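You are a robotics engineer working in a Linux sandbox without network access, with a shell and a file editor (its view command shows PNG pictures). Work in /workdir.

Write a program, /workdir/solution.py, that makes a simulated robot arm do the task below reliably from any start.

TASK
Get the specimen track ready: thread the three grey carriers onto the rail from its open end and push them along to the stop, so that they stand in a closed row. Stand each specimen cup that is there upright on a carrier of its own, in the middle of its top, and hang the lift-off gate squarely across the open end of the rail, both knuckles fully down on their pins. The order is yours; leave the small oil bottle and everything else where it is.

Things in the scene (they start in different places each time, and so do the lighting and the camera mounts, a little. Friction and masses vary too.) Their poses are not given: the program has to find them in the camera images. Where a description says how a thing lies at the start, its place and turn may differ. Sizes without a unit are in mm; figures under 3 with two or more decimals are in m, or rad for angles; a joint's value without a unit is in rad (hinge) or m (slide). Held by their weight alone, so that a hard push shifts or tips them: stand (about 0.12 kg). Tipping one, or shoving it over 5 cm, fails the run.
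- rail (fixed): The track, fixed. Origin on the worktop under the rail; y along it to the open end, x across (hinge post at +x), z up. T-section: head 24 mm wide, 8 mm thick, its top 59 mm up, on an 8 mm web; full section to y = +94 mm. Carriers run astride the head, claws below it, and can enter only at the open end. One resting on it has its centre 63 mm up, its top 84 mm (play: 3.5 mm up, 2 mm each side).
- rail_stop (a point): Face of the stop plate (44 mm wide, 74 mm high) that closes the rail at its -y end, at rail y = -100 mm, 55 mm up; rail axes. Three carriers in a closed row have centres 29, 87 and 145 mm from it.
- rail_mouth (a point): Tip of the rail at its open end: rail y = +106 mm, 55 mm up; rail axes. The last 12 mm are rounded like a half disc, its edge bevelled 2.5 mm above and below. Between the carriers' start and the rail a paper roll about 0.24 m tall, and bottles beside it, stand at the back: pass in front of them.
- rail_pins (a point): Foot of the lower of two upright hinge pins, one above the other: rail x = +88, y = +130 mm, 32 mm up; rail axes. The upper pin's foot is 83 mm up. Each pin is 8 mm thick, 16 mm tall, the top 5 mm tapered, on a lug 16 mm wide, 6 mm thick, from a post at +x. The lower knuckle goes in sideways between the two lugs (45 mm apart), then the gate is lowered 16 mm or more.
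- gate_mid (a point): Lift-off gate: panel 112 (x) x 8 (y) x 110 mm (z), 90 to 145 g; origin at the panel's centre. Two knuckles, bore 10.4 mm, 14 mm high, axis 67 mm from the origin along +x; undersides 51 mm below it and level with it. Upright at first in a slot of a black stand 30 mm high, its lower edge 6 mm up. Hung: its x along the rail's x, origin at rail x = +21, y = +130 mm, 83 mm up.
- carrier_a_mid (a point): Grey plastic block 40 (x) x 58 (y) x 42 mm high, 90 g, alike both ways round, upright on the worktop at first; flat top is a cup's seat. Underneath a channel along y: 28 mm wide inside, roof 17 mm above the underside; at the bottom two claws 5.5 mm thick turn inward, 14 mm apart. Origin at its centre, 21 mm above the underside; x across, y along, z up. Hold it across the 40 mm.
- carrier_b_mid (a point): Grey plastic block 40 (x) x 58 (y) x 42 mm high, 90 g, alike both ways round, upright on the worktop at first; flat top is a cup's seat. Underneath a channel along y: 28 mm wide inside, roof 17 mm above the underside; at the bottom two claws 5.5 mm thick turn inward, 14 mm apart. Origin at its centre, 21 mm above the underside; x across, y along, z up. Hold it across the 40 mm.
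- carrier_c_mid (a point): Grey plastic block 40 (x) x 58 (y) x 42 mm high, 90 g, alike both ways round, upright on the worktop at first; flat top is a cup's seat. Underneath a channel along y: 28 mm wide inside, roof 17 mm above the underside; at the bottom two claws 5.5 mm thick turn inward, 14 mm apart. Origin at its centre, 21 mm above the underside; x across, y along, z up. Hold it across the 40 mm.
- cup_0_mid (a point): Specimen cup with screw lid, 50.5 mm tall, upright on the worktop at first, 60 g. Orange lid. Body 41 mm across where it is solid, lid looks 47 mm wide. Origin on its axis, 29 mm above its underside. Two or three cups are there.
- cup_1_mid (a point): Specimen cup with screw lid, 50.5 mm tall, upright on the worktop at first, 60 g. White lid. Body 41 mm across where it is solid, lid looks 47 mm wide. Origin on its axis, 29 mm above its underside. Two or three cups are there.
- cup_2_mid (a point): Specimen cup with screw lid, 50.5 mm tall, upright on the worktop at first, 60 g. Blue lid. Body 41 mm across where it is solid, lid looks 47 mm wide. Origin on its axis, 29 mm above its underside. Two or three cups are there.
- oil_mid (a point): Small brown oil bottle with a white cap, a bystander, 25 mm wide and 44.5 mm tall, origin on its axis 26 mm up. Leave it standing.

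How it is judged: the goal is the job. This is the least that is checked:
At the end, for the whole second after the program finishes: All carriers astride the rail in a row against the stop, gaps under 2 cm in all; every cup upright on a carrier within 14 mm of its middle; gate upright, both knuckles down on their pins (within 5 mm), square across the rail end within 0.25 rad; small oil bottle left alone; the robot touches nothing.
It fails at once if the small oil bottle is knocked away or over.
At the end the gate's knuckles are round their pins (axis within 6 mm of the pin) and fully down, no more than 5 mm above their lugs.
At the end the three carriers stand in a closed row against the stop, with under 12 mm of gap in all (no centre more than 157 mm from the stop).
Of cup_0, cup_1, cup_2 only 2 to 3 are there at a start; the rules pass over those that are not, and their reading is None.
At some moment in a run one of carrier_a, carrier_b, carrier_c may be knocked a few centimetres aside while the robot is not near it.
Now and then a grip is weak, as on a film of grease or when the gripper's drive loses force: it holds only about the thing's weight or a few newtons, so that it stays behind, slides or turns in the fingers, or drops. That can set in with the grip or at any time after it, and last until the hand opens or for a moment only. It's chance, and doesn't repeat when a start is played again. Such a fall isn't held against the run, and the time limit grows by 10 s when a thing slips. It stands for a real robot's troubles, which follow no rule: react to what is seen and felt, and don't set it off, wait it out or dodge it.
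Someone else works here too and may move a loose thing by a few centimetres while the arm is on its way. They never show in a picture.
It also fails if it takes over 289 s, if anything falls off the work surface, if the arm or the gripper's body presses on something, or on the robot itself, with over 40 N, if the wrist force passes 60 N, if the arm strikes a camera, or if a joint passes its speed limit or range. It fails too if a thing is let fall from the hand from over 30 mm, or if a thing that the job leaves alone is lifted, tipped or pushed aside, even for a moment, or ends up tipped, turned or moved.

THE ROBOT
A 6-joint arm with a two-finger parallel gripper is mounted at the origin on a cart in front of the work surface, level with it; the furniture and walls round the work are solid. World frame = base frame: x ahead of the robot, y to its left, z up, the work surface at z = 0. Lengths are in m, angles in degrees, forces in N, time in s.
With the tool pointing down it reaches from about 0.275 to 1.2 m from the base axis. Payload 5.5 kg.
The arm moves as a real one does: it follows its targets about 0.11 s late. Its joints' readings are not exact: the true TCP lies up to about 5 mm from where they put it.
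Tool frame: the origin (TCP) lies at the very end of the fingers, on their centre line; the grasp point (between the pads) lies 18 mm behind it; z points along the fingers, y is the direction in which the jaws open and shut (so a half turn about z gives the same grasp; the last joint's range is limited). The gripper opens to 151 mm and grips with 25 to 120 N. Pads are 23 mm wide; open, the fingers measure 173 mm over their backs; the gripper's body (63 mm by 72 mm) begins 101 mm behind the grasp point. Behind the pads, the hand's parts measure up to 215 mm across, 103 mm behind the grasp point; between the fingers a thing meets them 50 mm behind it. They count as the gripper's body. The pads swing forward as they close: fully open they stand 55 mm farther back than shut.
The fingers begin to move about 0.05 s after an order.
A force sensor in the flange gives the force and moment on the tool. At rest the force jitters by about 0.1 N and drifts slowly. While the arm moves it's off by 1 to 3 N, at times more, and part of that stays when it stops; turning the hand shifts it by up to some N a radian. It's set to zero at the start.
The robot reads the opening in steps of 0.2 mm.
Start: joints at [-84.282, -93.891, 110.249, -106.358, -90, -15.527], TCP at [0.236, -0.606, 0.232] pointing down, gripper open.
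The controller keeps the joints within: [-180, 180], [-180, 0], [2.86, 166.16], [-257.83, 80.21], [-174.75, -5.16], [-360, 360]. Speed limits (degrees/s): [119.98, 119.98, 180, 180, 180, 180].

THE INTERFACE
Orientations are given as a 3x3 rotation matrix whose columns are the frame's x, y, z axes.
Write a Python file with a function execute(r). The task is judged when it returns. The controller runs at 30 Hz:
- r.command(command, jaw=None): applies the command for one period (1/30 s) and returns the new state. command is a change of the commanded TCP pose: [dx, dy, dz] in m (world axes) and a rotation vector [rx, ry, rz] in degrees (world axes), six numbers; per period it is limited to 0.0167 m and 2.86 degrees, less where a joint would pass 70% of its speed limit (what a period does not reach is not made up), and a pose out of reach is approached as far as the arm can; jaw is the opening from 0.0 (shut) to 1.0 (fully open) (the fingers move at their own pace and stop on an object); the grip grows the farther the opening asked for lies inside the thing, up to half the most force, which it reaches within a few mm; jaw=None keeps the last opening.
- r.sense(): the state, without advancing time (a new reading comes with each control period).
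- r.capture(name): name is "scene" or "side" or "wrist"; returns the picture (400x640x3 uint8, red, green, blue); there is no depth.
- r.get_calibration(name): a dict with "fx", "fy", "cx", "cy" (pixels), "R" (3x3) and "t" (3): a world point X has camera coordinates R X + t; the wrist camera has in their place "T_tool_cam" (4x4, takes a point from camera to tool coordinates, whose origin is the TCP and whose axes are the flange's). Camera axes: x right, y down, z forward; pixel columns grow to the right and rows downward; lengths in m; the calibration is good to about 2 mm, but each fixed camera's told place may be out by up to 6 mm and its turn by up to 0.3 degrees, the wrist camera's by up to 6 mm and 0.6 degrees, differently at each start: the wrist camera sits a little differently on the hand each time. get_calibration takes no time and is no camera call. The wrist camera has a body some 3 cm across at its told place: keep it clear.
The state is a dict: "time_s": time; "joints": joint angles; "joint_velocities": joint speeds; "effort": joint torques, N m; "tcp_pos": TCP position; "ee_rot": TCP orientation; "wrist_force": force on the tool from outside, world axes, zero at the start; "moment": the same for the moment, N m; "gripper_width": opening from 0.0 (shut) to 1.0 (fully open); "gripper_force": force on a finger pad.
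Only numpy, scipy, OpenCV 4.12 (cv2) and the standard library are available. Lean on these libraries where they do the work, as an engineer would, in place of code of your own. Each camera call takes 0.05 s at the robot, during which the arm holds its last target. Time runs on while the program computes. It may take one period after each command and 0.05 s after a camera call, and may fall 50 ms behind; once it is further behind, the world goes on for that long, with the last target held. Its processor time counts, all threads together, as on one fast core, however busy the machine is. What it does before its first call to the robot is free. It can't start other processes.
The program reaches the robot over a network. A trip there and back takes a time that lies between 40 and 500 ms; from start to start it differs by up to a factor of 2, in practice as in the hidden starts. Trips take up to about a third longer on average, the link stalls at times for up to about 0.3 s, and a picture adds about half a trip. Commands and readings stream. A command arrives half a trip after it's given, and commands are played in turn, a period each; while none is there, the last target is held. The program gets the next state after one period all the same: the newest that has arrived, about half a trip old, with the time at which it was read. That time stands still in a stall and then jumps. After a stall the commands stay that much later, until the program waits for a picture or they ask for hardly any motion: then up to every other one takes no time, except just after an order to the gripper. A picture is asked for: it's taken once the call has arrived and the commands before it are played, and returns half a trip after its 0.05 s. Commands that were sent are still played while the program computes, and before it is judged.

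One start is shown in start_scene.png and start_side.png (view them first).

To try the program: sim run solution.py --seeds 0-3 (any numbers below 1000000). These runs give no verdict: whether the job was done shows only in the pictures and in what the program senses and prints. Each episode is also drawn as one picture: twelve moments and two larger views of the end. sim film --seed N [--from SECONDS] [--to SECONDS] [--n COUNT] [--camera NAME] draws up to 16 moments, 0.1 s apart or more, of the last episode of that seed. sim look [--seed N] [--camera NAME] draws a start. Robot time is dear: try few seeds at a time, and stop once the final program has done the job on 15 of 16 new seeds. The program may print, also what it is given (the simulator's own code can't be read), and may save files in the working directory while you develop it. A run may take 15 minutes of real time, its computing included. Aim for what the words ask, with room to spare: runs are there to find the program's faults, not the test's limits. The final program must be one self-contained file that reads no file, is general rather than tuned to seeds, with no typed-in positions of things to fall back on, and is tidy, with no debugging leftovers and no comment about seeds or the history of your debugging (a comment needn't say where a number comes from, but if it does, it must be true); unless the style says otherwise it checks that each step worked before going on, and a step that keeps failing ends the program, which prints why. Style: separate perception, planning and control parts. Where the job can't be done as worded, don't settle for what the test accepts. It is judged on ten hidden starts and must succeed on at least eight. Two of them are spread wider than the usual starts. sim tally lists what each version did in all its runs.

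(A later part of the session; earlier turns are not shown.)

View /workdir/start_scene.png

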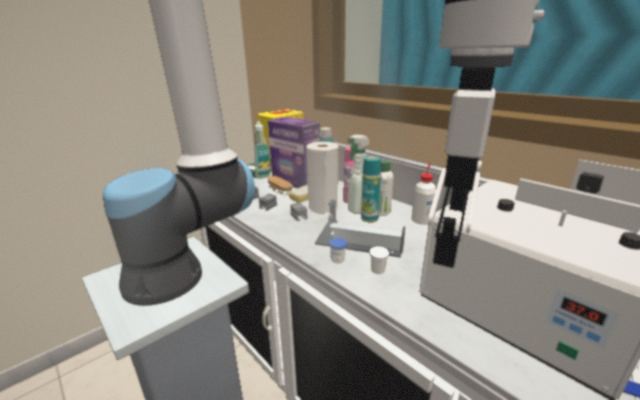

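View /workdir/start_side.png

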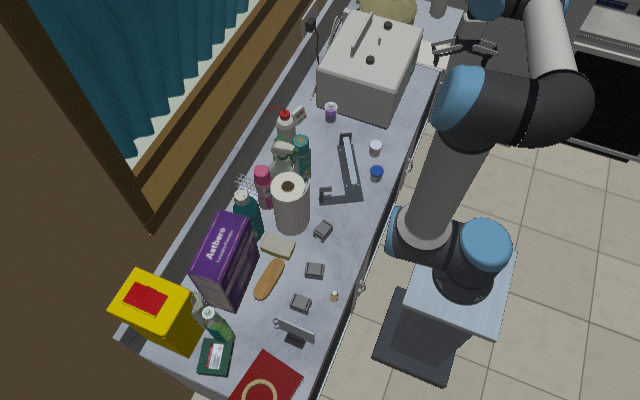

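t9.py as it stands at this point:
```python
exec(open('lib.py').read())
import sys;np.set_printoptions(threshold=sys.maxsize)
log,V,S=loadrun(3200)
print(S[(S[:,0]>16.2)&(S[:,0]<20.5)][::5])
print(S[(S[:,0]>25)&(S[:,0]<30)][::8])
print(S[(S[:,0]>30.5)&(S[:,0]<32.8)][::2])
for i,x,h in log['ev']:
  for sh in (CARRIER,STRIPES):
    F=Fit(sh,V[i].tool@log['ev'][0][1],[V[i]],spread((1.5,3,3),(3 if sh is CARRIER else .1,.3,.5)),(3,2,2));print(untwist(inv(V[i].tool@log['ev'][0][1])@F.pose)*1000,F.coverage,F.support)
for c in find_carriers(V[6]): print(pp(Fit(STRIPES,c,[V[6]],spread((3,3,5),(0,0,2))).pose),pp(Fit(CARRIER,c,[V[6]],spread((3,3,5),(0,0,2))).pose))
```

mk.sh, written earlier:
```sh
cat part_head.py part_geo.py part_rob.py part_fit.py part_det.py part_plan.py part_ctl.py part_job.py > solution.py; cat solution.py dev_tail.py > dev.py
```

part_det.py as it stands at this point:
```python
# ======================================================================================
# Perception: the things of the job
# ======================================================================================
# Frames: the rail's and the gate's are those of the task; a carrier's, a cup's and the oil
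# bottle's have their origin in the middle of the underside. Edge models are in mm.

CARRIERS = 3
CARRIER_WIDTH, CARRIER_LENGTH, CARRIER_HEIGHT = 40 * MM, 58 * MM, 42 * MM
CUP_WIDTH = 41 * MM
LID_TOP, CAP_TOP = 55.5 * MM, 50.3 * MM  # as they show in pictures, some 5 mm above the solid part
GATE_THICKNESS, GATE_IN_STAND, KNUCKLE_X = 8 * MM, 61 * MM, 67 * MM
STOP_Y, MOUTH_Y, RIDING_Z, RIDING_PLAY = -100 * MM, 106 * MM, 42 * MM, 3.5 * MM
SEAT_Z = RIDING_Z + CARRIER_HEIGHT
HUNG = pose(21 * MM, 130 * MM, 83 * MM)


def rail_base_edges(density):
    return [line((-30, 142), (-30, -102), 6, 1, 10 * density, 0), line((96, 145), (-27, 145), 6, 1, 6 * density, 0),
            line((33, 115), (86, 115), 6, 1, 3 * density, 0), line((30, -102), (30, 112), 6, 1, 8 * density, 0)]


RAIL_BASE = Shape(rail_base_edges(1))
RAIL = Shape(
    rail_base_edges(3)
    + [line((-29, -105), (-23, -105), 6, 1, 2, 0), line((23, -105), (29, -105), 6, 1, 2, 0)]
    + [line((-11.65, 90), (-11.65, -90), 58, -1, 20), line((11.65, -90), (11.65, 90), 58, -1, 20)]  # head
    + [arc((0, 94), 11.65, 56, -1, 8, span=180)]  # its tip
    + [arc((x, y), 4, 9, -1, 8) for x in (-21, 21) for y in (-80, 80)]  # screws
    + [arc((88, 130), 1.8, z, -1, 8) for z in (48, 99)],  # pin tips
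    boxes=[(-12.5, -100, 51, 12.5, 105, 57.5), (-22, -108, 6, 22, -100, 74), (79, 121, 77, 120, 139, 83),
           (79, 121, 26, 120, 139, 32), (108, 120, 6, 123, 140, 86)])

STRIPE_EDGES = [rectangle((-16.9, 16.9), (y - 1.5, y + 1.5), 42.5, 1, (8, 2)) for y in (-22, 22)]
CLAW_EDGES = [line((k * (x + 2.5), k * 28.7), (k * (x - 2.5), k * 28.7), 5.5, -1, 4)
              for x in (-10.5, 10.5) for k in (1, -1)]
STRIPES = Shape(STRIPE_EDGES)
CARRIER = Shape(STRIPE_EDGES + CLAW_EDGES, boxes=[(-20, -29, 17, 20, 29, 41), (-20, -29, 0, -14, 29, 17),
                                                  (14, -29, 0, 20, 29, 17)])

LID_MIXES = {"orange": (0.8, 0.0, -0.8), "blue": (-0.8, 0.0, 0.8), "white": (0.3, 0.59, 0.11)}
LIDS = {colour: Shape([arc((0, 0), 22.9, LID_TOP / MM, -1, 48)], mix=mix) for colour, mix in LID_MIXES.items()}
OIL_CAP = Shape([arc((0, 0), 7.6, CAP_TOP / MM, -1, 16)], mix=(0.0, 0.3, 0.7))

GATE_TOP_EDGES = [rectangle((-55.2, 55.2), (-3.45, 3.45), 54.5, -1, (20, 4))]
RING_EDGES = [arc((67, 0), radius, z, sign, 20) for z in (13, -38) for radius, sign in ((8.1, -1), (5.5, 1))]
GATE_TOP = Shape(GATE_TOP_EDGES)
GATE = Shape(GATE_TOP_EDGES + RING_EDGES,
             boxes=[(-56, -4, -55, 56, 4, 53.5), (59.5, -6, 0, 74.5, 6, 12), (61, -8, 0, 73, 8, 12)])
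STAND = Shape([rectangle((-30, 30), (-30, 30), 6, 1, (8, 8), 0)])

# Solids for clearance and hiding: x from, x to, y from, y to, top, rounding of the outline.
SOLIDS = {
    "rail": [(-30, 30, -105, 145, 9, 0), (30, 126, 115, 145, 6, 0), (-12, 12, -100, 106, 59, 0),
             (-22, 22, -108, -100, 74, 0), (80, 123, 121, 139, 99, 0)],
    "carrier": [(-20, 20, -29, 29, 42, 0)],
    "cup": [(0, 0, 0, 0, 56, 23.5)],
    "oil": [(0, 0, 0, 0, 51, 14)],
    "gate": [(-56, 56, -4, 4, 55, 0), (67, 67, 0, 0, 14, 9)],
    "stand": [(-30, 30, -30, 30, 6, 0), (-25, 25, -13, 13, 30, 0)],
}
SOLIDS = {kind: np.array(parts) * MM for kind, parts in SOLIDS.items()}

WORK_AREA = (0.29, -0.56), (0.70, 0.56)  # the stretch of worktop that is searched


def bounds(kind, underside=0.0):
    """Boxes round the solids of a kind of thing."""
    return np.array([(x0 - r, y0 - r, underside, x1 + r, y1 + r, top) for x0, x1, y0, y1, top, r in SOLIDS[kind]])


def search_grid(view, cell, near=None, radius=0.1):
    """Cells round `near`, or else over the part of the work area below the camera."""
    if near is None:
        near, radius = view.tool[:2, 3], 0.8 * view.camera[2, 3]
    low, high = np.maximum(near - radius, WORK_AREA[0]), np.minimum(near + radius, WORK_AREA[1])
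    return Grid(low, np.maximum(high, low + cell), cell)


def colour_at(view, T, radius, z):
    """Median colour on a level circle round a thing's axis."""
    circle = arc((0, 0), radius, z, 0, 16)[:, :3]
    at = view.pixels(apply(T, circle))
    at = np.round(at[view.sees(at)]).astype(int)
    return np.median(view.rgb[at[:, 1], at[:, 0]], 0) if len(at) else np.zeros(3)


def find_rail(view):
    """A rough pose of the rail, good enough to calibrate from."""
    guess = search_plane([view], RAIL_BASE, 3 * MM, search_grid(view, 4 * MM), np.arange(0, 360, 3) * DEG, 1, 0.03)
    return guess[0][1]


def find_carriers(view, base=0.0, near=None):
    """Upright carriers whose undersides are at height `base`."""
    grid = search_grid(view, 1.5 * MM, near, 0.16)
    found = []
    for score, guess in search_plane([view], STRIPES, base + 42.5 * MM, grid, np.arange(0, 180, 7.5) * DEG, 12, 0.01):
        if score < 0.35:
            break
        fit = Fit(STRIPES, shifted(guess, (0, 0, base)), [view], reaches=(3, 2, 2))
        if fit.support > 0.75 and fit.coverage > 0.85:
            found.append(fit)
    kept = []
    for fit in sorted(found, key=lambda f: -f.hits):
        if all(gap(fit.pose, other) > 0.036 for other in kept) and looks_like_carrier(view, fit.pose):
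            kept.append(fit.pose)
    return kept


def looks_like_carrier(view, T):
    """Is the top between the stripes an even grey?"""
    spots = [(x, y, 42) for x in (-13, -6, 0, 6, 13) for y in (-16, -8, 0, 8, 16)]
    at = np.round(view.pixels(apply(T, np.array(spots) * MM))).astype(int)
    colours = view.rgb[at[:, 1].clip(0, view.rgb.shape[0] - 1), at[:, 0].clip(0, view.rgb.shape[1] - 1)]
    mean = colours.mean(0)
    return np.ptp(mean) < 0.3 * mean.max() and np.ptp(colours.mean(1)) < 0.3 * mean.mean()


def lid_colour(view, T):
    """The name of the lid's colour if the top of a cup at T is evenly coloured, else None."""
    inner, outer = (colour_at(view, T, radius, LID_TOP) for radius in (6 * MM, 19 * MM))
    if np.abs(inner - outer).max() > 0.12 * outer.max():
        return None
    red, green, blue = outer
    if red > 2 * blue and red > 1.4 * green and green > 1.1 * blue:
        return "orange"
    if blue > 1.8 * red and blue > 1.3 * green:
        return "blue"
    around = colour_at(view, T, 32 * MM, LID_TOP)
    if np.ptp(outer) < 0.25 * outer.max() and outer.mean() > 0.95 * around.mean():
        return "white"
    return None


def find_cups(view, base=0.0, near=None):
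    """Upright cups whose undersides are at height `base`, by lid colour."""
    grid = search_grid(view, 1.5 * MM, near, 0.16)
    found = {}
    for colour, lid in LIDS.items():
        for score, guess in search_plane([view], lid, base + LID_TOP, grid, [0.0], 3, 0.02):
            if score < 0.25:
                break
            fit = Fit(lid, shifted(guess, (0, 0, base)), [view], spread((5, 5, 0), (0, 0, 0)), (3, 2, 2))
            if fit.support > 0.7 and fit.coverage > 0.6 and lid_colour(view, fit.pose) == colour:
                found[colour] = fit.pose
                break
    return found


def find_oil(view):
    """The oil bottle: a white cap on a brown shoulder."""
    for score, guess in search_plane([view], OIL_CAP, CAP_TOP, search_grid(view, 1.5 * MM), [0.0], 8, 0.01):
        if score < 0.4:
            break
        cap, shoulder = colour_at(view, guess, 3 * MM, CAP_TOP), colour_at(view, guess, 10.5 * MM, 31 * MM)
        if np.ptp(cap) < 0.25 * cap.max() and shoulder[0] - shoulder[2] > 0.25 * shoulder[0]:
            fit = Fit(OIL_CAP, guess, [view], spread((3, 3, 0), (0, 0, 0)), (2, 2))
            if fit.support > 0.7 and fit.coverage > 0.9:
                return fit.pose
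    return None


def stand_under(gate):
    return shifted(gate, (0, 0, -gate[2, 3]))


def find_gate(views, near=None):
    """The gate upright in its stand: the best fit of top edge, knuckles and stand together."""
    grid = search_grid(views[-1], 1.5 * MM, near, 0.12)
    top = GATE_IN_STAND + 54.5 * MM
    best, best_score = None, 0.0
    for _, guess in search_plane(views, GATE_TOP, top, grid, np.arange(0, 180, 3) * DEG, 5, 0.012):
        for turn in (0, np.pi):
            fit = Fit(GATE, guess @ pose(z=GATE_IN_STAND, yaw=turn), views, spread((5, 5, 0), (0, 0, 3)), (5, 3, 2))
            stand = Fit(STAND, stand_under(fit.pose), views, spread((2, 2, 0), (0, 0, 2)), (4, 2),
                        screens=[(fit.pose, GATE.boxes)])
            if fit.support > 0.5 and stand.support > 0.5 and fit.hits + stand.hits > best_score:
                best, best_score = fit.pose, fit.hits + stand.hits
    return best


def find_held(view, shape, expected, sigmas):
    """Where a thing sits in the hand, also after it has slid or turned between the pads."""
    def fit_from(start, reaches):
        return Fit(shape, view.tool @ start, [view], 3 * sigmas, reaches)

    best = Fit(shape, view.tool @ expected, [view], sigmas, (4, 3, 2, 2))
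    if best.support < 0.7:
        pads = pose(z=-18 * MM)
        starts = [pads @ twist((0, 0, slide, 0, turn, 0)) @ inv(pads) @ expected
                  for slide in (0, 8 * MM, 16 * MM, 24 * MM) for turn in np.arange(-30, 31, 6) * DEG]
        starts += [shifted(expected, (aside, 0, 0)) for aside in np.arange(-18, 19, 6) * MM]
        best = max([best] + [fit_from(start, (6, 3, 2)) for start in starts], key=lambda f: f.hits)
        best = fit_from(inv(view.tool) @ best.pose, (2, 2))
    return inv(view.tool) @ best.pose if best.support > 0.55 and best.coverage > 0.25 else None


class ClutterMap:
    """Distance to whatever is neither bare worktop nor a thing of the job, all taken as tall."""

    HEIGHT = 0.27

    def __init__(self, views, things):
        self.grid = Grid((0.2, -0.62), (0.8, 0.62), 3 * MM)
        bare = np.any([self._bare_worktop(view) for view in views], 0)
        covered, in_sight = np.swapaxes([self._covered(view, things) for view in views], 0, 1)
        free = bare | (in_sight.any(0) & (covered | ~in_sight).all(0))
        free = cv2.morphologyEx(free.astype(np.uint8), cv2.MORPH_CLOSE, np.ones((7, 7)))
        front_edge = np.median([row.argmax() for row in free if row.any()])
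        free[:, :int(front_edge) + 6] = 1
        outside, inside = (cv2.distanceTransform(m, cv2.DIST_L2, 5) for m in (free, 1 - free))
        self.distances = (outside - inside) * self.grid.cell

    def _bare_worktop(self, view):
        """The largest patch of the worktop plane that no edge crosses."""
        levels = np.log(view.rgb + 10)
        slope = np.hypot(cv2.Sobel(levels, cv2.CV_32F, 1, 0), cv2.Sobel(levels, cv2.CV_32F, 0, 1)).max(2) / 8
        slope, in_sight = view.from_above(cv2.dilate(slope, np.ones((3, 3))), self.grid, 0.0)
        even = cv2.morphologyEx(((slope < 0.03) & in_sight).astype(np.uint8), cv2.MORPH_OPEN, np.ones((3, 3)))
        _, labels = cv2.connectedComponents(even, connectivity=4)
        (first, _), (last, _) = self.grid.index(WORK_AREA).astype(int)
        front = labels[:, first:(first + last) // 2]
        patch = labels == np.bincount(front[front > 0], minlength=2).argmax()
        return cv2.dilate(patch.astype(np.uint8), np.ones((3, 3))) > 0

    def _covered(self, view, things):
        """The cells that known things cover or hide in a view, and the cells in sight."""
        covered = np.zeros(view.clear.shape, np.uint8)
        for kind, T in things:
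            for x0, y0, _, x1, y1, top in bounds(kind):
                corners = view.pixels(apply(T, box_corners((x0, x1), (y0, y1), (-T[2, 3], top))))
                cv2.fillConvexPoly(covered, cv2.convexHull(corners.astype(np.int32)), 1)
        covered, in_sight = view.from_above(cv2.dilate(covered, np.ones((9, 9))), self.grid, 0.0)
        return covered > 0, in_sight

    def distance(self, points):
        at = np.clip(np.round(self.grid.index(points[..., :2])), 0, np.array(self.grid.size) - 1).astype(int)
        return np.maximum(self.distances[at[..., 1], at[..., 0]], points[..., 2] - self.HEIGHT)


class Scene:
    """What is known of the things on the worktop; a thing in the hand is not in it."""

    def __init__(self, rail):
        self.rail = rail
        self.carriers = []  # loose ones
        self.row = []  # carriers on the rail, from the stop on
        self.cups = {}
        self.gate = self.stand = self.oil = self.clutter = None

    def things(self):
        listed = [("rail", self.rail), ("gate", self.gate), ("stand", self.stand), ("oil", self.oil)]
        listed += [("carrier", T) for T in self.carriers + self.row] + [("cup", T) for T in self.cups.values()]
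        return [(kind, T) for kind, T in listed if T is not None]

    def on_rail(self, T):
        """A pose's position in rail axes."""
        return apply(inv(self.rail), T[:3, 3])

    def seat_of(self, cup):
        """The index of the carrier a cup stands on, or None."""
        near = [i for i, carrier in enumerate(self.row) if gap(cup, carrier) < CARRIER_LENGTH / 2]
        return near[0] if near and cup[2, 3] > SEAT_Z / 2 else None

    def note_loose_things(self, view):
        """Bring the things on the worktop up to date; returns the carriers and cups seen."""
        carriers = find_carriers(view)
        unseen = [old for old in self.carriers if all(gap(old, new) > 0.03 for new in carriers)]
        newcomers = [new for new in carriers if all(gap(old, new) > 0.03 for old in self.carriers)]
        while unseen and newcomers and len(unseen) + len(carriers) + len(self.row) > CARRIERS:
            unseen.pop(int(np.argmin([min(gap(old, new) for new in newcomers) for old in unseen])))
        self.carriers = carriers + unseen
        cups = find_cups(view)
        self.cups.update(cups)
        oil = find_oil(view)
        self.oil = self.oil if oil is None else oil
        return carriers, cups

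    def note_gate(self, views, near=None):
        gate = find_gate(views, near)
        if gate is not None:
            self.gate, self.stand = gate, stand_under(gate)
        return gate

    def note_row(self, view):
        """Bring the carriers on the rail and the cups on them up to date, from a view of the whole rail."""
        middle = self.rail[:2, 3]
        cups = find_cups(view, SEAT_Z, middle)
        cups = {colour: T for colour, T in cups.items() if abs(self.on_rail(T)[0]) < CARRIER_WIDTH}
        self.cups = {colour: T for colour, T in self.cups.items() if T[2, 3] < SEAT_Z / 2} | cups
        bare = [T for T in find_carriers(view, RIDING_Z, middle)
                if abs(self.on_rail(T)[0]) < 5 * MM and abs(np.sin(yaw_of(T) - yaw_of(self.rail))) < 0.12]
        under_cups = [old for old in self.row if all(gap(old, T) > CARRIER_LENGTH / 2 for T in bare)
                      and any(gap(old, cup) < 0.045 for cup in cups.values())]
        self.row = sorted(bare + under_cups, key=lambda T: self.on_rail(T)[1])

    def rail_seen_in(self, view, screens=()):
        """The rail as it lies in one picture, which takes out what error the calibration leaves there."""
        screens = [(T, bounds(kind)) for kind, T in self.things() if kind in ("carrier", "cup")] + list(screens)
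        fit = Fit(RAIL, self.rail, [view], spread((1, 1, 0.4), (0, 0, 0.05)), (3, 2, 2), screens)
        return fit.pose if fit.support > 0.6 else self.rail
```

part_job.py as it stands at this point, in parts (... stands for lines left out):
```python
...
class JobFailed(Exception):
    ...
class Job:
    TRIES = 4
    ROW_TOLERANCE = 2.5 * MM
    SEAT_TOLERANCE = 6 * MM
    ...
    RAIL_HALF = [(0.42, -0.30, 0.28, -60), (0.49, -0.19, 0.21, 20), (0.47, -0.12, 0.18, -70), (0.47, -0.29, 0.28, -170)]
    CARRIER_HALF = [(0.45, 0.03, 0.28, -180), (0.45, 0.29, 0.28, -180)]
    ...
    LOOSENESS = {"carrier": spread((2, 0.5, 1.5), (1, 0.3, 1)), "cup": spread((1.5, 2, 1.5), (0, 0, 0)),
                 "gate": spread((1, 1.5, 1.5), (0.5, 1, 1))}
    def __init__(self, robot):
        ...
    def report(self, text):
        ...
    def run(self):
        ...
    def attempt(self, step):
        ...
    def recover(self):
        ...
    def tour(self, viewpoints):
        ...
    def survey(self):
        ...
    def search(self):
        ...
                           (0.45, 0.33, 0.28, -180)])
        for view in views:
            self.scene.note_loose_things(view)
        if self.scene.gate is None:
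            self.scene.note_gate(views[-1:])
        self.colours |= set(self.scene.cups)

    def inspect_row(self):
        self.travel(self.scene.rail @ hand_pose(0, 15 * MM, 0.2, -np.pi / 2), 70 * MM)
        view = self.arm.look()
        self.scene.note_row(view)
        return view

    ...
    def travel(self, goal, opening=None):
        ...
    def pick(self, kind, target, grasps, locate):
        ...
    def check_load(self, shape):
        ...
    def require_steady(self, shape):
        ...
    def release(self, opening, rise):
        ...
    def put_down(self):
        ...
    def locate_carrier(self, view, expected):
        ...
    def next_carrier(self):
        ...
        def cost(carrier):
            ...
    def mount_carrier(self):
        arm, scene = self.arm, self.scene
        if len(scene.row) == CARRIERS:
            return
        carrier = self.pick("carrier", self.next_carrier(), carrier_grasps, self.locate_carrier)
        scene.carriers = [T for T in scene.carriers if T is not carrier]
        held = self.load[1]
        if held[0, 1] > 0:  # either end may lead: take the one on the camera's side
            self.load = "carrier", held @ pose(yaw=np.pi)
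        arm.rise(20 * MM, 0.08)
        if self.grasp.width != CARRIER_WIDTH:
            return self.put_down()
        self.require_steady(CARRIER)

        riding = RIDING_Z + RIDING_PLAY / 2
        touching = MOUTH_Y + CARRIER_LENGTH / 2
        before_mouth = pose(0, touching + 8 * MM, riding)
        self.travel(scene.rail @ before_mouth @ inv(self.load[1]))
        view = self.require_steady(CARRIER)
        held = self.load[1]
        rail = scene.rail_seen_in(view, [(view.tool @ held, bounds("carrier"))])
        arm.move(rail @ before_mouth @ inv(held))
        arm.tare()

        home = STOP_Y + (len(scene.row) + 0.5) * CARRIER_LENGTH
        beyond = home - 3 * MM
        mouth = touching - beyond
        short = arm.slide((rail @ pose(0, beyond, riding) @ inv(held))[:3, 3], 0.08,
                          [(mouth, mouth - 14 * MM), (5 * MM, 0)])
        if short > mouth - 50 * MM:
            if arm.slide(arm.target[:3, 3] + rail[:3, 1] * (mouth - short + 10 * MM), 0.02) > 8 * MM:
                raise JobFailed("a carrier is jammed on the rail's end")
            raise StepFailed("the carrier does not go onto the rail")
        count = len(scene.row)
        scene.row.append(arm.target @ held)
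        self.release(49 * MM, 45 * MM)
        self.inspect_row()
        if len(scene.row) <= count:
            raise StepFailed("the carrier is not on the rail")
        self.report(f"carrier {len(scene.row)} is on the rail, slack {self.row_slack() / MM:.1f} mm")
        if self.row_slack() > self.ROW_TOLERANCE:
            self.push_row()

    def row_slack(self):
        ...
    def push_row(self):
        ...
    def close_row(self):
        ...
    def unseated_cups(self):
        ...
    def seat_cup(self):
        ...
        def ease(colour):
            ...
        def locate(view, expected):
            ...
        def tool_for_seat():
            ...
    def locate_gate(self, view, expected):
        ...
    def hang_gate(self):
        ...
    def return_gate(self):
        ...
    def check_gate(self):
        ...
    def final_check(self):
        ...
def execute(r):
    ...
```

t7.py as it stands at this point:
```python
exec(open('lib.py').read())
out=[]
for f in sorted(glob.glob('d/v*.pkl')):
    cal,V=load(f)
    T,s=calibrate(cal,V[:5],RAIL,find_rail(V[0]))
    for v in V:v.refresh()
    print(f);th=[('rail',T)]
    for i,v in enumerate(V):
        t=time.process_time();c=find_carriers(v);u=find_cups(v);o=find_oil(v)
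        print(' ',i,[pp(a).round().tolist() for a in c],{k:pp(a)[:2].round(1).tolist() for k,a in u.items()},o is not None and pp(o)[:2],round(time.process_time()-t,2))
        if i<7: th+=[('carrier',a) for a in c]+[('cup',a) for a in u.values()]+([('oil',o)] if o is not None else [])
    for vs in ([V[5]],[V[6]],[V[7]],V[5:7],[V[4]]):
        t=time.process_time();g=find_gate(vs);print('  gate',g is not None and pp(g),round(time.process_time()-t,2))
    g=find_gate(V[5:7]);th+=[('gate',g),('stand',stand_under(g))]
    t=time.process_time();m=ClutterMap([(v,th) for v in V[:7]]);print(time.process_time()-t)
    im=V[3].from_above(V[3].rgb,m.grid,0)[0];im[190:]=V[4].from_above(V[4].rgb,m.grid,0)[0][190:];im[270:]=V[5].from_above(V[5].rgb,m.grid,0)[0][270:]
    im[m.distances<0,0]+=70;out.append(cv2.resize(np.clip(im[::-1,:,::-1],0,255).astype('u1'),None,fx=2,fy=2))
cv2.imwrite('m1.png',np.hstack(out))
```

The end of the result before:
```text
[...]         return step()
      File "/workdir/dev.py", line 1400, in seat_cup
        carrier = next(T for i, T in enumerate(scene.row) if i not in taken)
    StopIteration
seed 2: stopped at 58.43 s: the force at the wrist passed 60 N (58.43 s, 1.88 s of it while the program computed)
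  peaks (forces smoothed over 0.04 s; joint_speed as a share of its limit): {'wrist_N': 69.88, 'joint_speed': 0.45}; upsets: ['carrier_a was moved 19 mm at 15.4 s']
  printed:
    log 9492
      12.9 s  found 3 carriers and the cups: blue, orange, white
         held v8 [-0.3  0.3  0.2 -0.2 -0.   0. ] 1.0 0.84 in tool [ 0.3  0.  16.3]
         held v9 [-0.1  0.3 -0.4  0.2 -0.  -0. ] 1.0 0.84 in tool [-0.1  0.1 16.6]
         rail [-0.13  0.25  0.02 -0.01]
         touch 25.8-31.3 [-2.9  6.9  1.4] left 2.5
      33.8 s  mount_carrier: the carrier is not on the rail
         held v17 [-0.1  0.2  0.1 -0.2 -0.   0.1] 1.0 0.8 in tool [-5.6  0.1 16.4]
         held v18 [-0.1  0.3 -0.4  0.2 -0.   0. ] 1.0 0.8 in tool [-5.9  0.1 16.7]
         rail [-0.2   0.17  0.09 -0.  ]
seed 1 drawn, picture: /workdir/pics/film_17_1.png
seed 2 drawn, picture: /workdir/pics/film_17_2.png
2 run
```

```bash
cd /workdir; wc -l part_*; cat > t9.py <<'E'
exec(open('lib.py').read())
out=[]
for k,ii in ((3200,(21,25)),(9492,(10,11))):
    log,V,S=loadrun(k);rail=log['cal'][0][0]
    for i in ii:
        v=V[i];print(k,i,[pp(inv(rail)@T) for T in find_carriers(v,RIDING_Z,rail[:2,3])])
        Fs=[Fit(STRIPES,rail@pose(0,y*MM,RIDING_Z),[v],reaches=(3,2,2)) for y in (-71,-13,45)]
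        print([(round(F.support,2),round(F.coverage,2),looks_like_carrier(v,F.pose)) for F in Fs])
        out.append(draw(v,[(STRIPES,F.pose) for F in Fs]))
cv2.imwrite('m1.png',np.vstack([np.hstack(out[:2]),np.hstack(out[2:])]))
E
python3 t9.py
```

View /workdir/m1.png

```text
  189 part_ctl.py
  303 part_det.py
  268 part_fit.py
   70 part_geo.py
    7 part_head.py
  417 part_job.py
  164 part_plan.py
   74 part_rob.py
 1492 total
3200 21 [array([-0.15, 45.37, 42.  ,  0.06]), array([  0.75, -12.93,  42.  ,   0.01])]
[(np.float64(0.2), np.float64(1.0), np.False_), (np.float64(1.0), np.float64(1.0), np.True_), (np.float64(1.0), np.float64(1.0), np.True_)]
3200 25 []
[(np.float64(0.2), np.float64(1.0), np.False_), (np.float64(0.5), np.float64(1.0), np.False_), (np.float64(0.6), np.float64(1.0), np.True_)]
9492 10 []
[(np.float64(1.0), np.float64(1.0), np.True_), (np.float64(0.0), np.float64(1.0), np.False_), (np.float64(0.0), np.float64(1.0), np.False_)]
9492 11 []
[(np.float64(1.0), np.float64(1.0), np.True_), (np.float64(0.0), np.float64(1.0), np.False_), (np.float64(0.0), np.float64(1.0), np.False_)]
```

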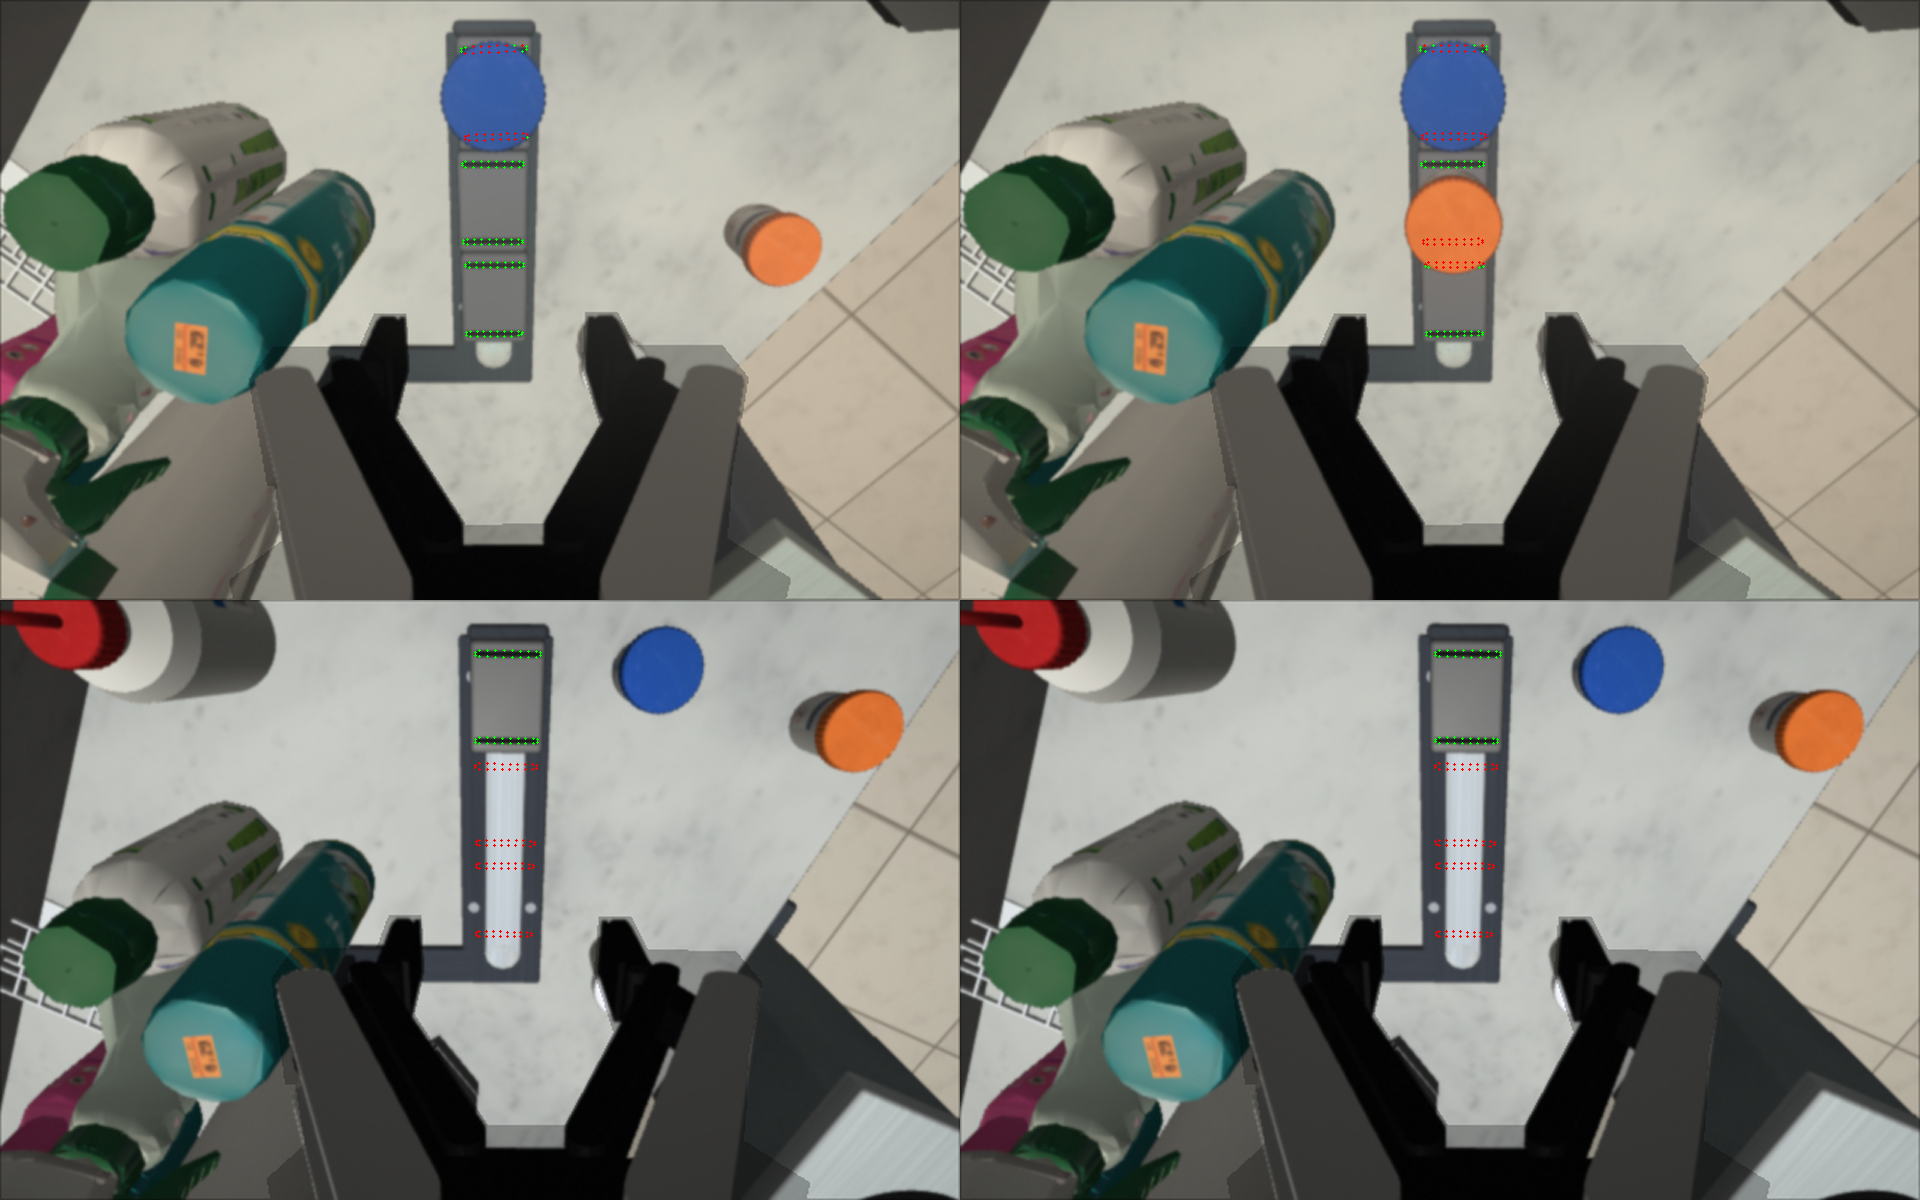

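```bash
cd /workdir; cat > t9.py <<'E'
exec(open('lib.py').read())
log,V,S=loadrun(9492);rail=log['cal'][0][0];v=V[10]
print(pp(rail@pose(0,-.071,0)))
for cell,st in ((1.5,7.5),(1.5,5),(1.2,5)):
  print([(round(a,2),pp(b).round().tolist()) for a,b in search_plane([v],STRIPES,.0845,search_grid(v,cell*MM,rail[:2,3],.16),np.arange(0,180,st)*DEG,4,.01)])
a,g=search_plane([v],STRIPES,.0845,search_grid(v,1.5*MM,rail[:2,3],.16),np.arange(0,180,7.5)*DEG,4,.01)[0]
F=Fit(STRIPES,shifted(g,(0,0,.042)),[v],reaches=(3,2,2));print(pp(F.pose),F.support,looks_like_carrier(v,F.pose))
E
python3 t9.py
```

```text
[ 567.37 -324.21   -0.     24.4 ]
[(0.7, [563.0, -327.0, 0.0, 23.0]), (0.65, [573.0, -322.0, 0.0, 23.0]), (0.59, [564.0, -315.0, 0.0, 112.0]), (0.58, [573.0, -334.0, 0.0, 112.0])]
[(0.7, [563.0, -327.0, 0.0, 25.0]), (0.67, [573.0, -322.0, 0.0, 25.0]), (0.63, [564.0, -315.0, 0.0, 110.0]), (0.62, [573.0, -334.0, 0.0, 110.0])]
[(0.77, [568.0, -325.0, 0.0, 25.0]), (0.62, [574.0, -336.0, 0.0, 115.0]), (0.61, [576.0, -320.0, 0.0, 25.0]), (0.61, [564.0, -315.0, 0.0, 115.0])]
[ 561.62 -326.78   42.     24.22] 0.8 False
```

```bash
cd /workdir; python3 - <<'E'
s=open('part_det.py').read()
s=s.replace("42.5, 1, (8, 2))","42.5, 1, (8, 3))")
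a=s.index("def find_carriers");b=s.index("def looks_like_carrier")
s=s[:a]+'''def find_carriers(view):
    """Upright carriers on the worktop."""
    grid = search_grid(view, 1.2 * MM)
    found = []
    for score, guess in search_plane([view], STRIPES, 42.5 * MM, grid, np.arange(0, 180, 6) * DEG, 12, 0.01):
        if score < 0.35:
            break
        if any(gap(guess, other) < 0.036 for other in found):
            continue
        for aside in (0, 3 * MM, -3 * MM, 6 * MM, -6 * MM):  # the search places a carrier poorly along its stripes
            fit = Fit(STRIPES, guess @ pose(aside), [view], reaches=(3, 2, 2))
            if fit.support > 0.85 and fit.coverage > 0.85 and looks_like_carrier(view, fit.pose):
                found.append(fit.pose)
                break
    return found


'''+s[b:]
a=s.index('        bare = [T for T in find_carriers(view, RIDING_Z');b=s.index("    def rail_seen_in")
s=s[:a]+'''        screens = [(T, np.array([(-24, -20, 0, 24, 20, 56), (-20, -24, 0, 20, 24, 56)]) * MM) for T in cups.values()]

        def fit_at(T):
            return Fit(STRIPES, T, [view], spread((2, 3, 0), (0, 0, 2)), (4, 2, 2), screens)

        row = []
        for old in self.row:
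            fit = fit_at(pose(*old[:2, 3], RIDING_Z, yaw_of(self.rail)))
            if fit.coverage < 0.3:
                row.append(old)
                continue
            if fit.support < 0.8:
                nearest = self.on_rail(row[-1])[1] + CARRIER_LENGTH if row else STOP_Y + CARRIER_LENGTH / 2
                fits = (fit_at(self.rail @ pose(0, y, RIDING_Z)) for y in np.arange(nearest, MOUTH_Y, 4 * MM))
                fit = next((f for f in fits if f.support > 0.8 and f.coverage > 0.3), None)
            if fit is not None:
                row.append(fit.pose)
            elif old is not newcomer:
                row.append(old)
        self.row = row

'''+s[b:]
s=s.replace('''    def note_row(self, view):
        """Bring the carriers on the rail and the cups on them up to date, from a view of the whole rail."""
''','''    def note_row(self, view, newcomer=None):
        """Bring the carriers on the rail and the cups on them up to date, from a view of the whole rail.

        A newcomer stays in the row only if it is seen there; the others cannot have left it.
        """
''')
open('part_det.py','w').write(s)
s=open('part_job.py').read()
s=s.replace("def inspect_row(self):","def inspect_row(self, newcomer=None):").replace("self.scene.note_row(view)","self.scene.note_row(view, newcomer)")
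s=s.replace("""        self.release(49 * MM, 45 * MM)
        self.inspect_row()""","""        self.release(49 * MM, 45 * MM)
        self.inspect_row(scene.row[-1])""")
open('part_job.py','w').write(s)
E
sed -i 's/ClutterMap(\[(v,th) for v in V\[:7\]\])/ClutterMap(V[:6],th)/' t7.py;  OMP_NUM_THREADS=1 python3 t7.py | grep -v gate; sh mk.sh; sim run dev.py --seeds 1-2
```

View /workdir/m1.png

```text
d/v10.pkl
  0 [] {'blue': [392.5, -325.6], 'white': [395.6, -427.3]} False 0.23
  1 [[478.0, -20.0, 0.0, 58.0]] {'blue': [392.2, -325.9]} False 0.19
  2 [[478.0, -20.0, 0.0, 58.0]] {} False 0.19
  3 [[478.0, -20.0, 0.0, 58.0]] {'blue': [392.4, -325.4], 'white': [395.1, -427.5]} False 0.21
  4 [[436.0, 176.0, 0.0, 28.0], [451.0, 269.0, 0.0, 120.0], [478.0, -20.0, -0.0, 58.0]] {} [338.48  94.25] 0.21
  5 [[436.0, 176.0, -0.0, 29.0], [452.0, 268.0, 0.0, 120.0], [478.0, -20.0, 0.0, 58.0]] {} [338.74  94.26] 0.17
  6 [] {} False 0.2
  7 [[435.0, 176.0, 0.0, 29.0], [452.0, 268.0, -0.0, 120.0]] {} [338.6   94.02] 0.15
0.13786369100000018
d/v12.pkl
  0 [] {'orange': [469.5, -334.4], 'blue': [367.6, -339.0]} False 0.2
  1 [[455.0, 13.0, 0.0, 164.0]] {'orange': [469.5, -334.8], 'blue': [367.4, -339.4], 'white': [476.7, -426.8]} False 0.19
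  2 [[455.0, 13.0, 0.0, 164.0]] {} False 0.16
  3 [[456.0, 14.0, -0.0, 164.0]] {'orange': [469.4, -334.3], 'white': [476.8, -426.1]} False 0.19
  4 [[465.0, 277.0, 0.0, 2.0], [377.0, 234.0, 0.0, 77.0], [456.0, 13.0, 0.0, 164.0]] {} [361.79 302.05] 0.18
  5 [[464.0, 278.0, 0.0, 2.0], [377.0, 233.0, -0.0, 77.0], [456.0, 14.0, 0.0, 164.0]] {} [361.85 301.96] 0.16
  6 [] {} [362.05 301.89] 0.19
  7 [[464.0, 277.0, -0.0, 2.0]] {} False 0.16
0.11407060400000013
d/v15.pkl
  0 [] {'orange': [462.4, -236.7], 'blue': [384.6, -317.0]} False 0.16
  1 [] {'orange': [462.4, -236.6], 'blue': [384.4, -317.3]} False 0.17
  2 [] {'orange': [462.4, -236.4]} False 0.14
  3 [] {'orange': [462.3, -236.5], 'blue': [384.3, -316.8]} False 0.16
  4 [[363.0, 224.0, -0.0, 158.0], [476.0, 109.0, 0.0, 33.0], [463.0, 183.0, 0.0, 32.0]] {'orange': [462.5, -236.7]} [358.48 127.13] 0.16
  5 [[476.0, 108.0, -0.0, 34.0], [465.0, 184.0, -0.0, 32.0], [364.0, 224.0, -0.0, 158.0]] {} [358.75 127.42] 0.14
  6 [] {} False 0.15
  7 [[462.0, 182.0, 0.0, 32.0]] {} [358.78 126.9 ] 0.16
0.11863849599999998
d/v16.pkl
  0 [] {'blue': [606.3, -258.6], 'white': [356.0, -263.8]} False 0.18
  1 [] {'orange': [482.7, -418.2], 'blue': [606.3, -259.1], 'white': [355.9, -264.1]} False 0.16
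  2 [] {'white': [355.8, -263.8]} False 0.13
  3 [] {'orange': [482.6, -417.7], 'blue': [606.3, -258.7]} False 0.22
  4 [[374.0, 239.0, 0.0, 101.0], [447.0, 127.0, 0.0, 7.0], [478.0, 224.0, 0.0, 171.0]] {'blue': [606.1, -259.0], 'white': [356.0, -264.0]} [383.54 176.65] 0.16
  5 [[447.0, 127.0, 0.0, 7.0], [374.0, 236.0, 0.0, 101.0], [478.0, 224.0, 0.0, 171.0]] {} [383.32 177.05] 0.15
  6 [] {} False 0.18
  7 [[475.0, 224.0, -0.0, 171.0], [446.0, 127.0, 0.0, 7.0]] {} [383.77 176.7 ] 0.14
0.11369147399999946
d/v23.pkl
  0 [] {'white': [397.6, -340.3]} False 0.21
  1 [[446.0, 79.0, 0.0, 103.0]] {'blue': [536.0, -393.8], 'white': [397.4, -341.0]} False 0.18
  2 [] {} False 0.17
  3 [] {'blue': [535.6, -393.4], 'white': [397.3, -340.5]} False 0.22
  4 [[458.0, 305.0, 0.0, 167.0], [467.0, 96.0, 0.0, 103.0], [399.0, 242.0, 0.0, 39.0]] {} [345.85 105.83] 0.18
  5 [[468.0, 96.0, 0.0, 103.0], [458.0, 305.0, 0.0, 167.0], [398.0, 243.0, -0.0, 39.0]] {} [345.95 106.51] 0.15
  6 [[458.0, 305.0, -0.0, 167.0]] {} False 0.17
  7 [[458.0, 305.0, 0.0, 167.0], [399.0, 242.0, 0.0, 39.0]] {} [346.51 106.41] 0.14
0.11342767399999865
seed 1: ran (171.1 s, 4.92 s of it while the program computed)
  peaks (forces smoothed over 0.04 s; joint_speed as a share of its limit): {'wrist_N': 30.38, 'joint_speed': 0.56}; upsets: ['carrier_b knocked at 36.0 s']
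  printed:
    log 3200
      12.9 s  found 3 carriers and the cups: blue, orange, white
         held v7 [-0.   0.6 -0.2 -0.  -0.   0. ] 1.0 0.8 in tool [-0.  -0.2 16.6]
         held v8 [-0.1 -0.2 -0.  -0.3 -0.   0. ] 1.0 0.8 in tool [ 0.2 -0.1 16.6]
         rail [-0.02  0.11 -0.12  0.01]
         touch 25.1-30.4 [-4.9  6.3  1.5] left 2.5
      33.0 s  carrier 1 is on the rail, slack 0.2 mm
         held v11 [ 0.1  0.6 -0.   0.1  0.   0.1] 1.0 0.77 in tool [-6.  -0.2 16.5]
         held v12 [-0.1 -0.2  0.1 -0.2 -0.   0.1] 1.0 0.77 in tool [-5.8 -0.1 16.4]
         rail [ 0.07  0.11 -0.06  0.  ]
         touch 45.3-49.7 [-4.4  5.2  1.9] left 2.4
      52.1 s  carrier 2 is on the rail, slack 0.3 mm
      55.5 s  mount_carrier: the carrier is not where it was
         held v21 [ 0.1 -4.4 -3.  -7.2  0.  -0.1] 1.0 0.77 in tool [-7.  -0.1 19.5]
      74.6 s  mount_carrier: the carrier slips in the fingers
         touch 75.8-77.9 [-2.6 -1.1  8.3] left 2.5
         held v24 [ 0.2  0.5 -0.1 -0.1 -0.   0. ] 1.0 0.8 in tool [ 0.  -0.2 16.5]
         held v25 [-0.1 -0.2  0.  -0.2  0.   0. ] 1.0 0.8 in tool [ 0.2 -0.  16.5]
         rail [-0.01  0.15 -0.12  0.01]
         touch 89.0-92.9 [-5.   5.7  2. ] left 2.5
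      95.6 s  carrier 3 is on the rail, slack 0.4 mm
         held v28 [-0.1 -0.3 -0.5 -0.  -0.   0. ] 1.0 0.56 in tool [-0.5 -0.1 21. ]
         held v29 [ 0. -0. -0. -0.  0. -0.] 1.0 0.56 in tool [-0.5 -0.1 21. ]
         touch 105.4-106.4 [-2.1  1.9 12.2] left 3.7
     109.3 s  the blue cup stands 1.5 mm from its carrier's middle
         held v32 [ 0.4 -0.4  0.4 -0.   0.   0. ] 1.0 0.54 in tool [-0.  -0.2 20. ]
         held v33 [ 0.1 -0.2  0.4 -0.   0.  -0. ] 1.0 0.54 in tool [ 0.2 -0.1 19.7]
         touch 119.2-120.3 [-2.9  2.3 13.6] left 5.0
     123.1 s  the orange cup stands 0.6 mm from its carrier's middle
         held v36 [ -9.    2.  -26.9   1.6   5.8  -0. ] 0.97 0.65 in tool [-9.8  0.1 47.4]
     130.2 s  seat_cup: the cup slips in the fingers
         touch 131.5-133.6 [-2.1  1.7  7.6] left 3.0
         held v39 [-0.1 -0.3 -0.5 -0.   0.   0. ] 1.0 0.56 in tool [-0.5 -0.  20.9]
         held v40 [-0.   0.  -0.1 -0.   0.   0. ] 1.0 0.56 in tool [-0.5 -0.1 21.1]
         touch 144.7-145.8 [-2.8  2.   9.2] left 3.6
     148.2 s  the white cup stands 0.9 mm from its carrier's middle
         held v43 [ 0.2  0.2 -0.9  0.1  0.   0.2] 0.81 0.67 in tool [-2.2  0.1 22.3]
         held v44 [-0.2 -0.2 -0.1 -0.1  0.   0.2] 0.78 0.69 in tool [-2.4  0.3 22.5]
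         rail [-0.24 -0.29  0.38 -0.02]
         touch 163.3-165.8 [-1.  -0.2  6.8] left 1.7
         rail [-0.22 -0.02  0.25 -0.02]
     167.4 s  gate: knuckle [-0.8 -0.1 -0.7] mm from its seat, turned 0.3 degrees, 0.64
     169.7 s  done
seed 2: ran (141.41 s, 3.69 s of it while the program computed)
  peaks (forces smoothed over 0.04 s; joint_speed as a share of its limit): {'wrist_N': 33.27, 'joint_speed': 0.56}; upsets: ['carrier_a was moved 19 mm at 15.8 s', 'carrier_c knocked at 61.1 s']
  printed:
    log 9492
      12.9 s  found 3 carriers and the cups: blue, orange, white
         held v8 [ -0.3   0.5 -19.7   0.    0.    0.1] 1.0 0.87 in tool [ 0.1  0.  36.2]
      22.0 s  mount_carrier: the carrier slips in the fingers
         touch 23.0-24.8 [-3.6  0.4 13.4] left 6.3
         held v11 [-0.3  0.3  0.2 -0.2 -0.   0.1] 1.0 0.83 in tool [ 0.2  0.  16.3]
         held v12 [-0.   0.3  0.   0.3 -0.  -0. ] 1.0 0.83 in tool [-0.1  0.  16.3]
         rail [-0.04  0.24  0.12  0.01]
      44.8 s  carrier 1 is on the rail, slack 0.1 mm
         held v15 [-0.1 -0.1 -0.4  0.2  0.   0. ] 1.0 0.87 in tool [ 5.5  0.1 16.8]
         held v16 [-0.1 -0.  -0.  -0.   0.   0. ] 1.0 0.87 in tool [ 5.6  0.2 16.8]
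         rail [-0.19  0.14  0.14 -0.01]
         touch 53.5-58.0 [-3.3  6.7  2.3] left 2.8
      60.3 s  carrier 2 is on the rail, slack 0.1 mm
         held v19 [ 0.4  0.5 -0.4  0.1  0.   0.1] 1.0 0.83 in tool [-0.2  0.1 16.8]
         held v20 [-0.1  0.1 -0.1  0.  -0.  -0.1] 1.0 0.83 in tool [-0.2  0.2 16.9]
         rail [-0.13  0.2   0.09 -0.01]
         touch 72.2-75.8 [-3.3  5.8  1.3] left 2.8
      78.1 s  carrier 3 is on the rail, slack 0.4 mm
         held v23 [ 0.1 -0.5 -0.  -0.   0.  -0. ] 0.96 0.52 in tool [-0.3 -0.  20.5]
         held v24 [-0.1 -0.1 -0.2 -0.  -0.  -0. ] 1.0 0.52 in tool [-0.4  0.  20.7]
         touch 88.0-89.0 [-2.4  1.8 11.6] left 3.9
      92.3 s  the blue cup stands 1.3 mm from its carrier's middle
         held v27 [-0.3 -0.3 -0.5 -0.  -0.   0. ] 0.96 0.52 in tool [-0.6 -0.1 21. ]
         held v28 [-1.2  0.2 -1.5 -0.  -0.   0. ] 0.96 0.54 in tool [-1.8  0.  22.6]
         touch 102.3-103.5 [-0.3  1.   8.5] left 2.0
     106.0 s  the orange cup stands 2.4 mm from its carrier's middle
         held v31 [-0.6  0.6 -2.  -0.  -0.   0. ] 1.0 0.52 in tool [-1.5 -0.  22.5]
         held v32 [-0.4  0.3 -0.7 -0.  -0.   0. ] 1.0 0.54 in tool [-2.   0.1 23.2]
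         touch 115.3-116.8 [-2.1  1.1 11.3] left 1.3
     119.0 s  the white cup stands 2.3 mm from its carrier's middle
         held v35 [ 0.2  0.5 -0.7  0.1  0.   0. ] 0.9 0.68 in tool [-2.1 -0.1 22.1]
         held v36 [-0.2  0.2 -0.1  0.   0.1 -0. ] 0.91 0.68 in tool [-2.3 -0.3 22.2]
         rail [-0.31 -0.45  0.26 -0.01]
         touch 133.8-136.1 [-1.   0.1  7.1] left 2.2
         rail [-0.32 -0.09  0.19 -0.02]
     137.8 s  gate: knuckle [-0.7  0.1 -0.5] mm from its seat, turned 0.9 degrees, 0.78
     140.1 s  done
seed 1 drawn, picture: /workdir/pics/film_19_1.png
seed 2 drawn, picture: /workdir/pics/film_19_2.png
2 run
```

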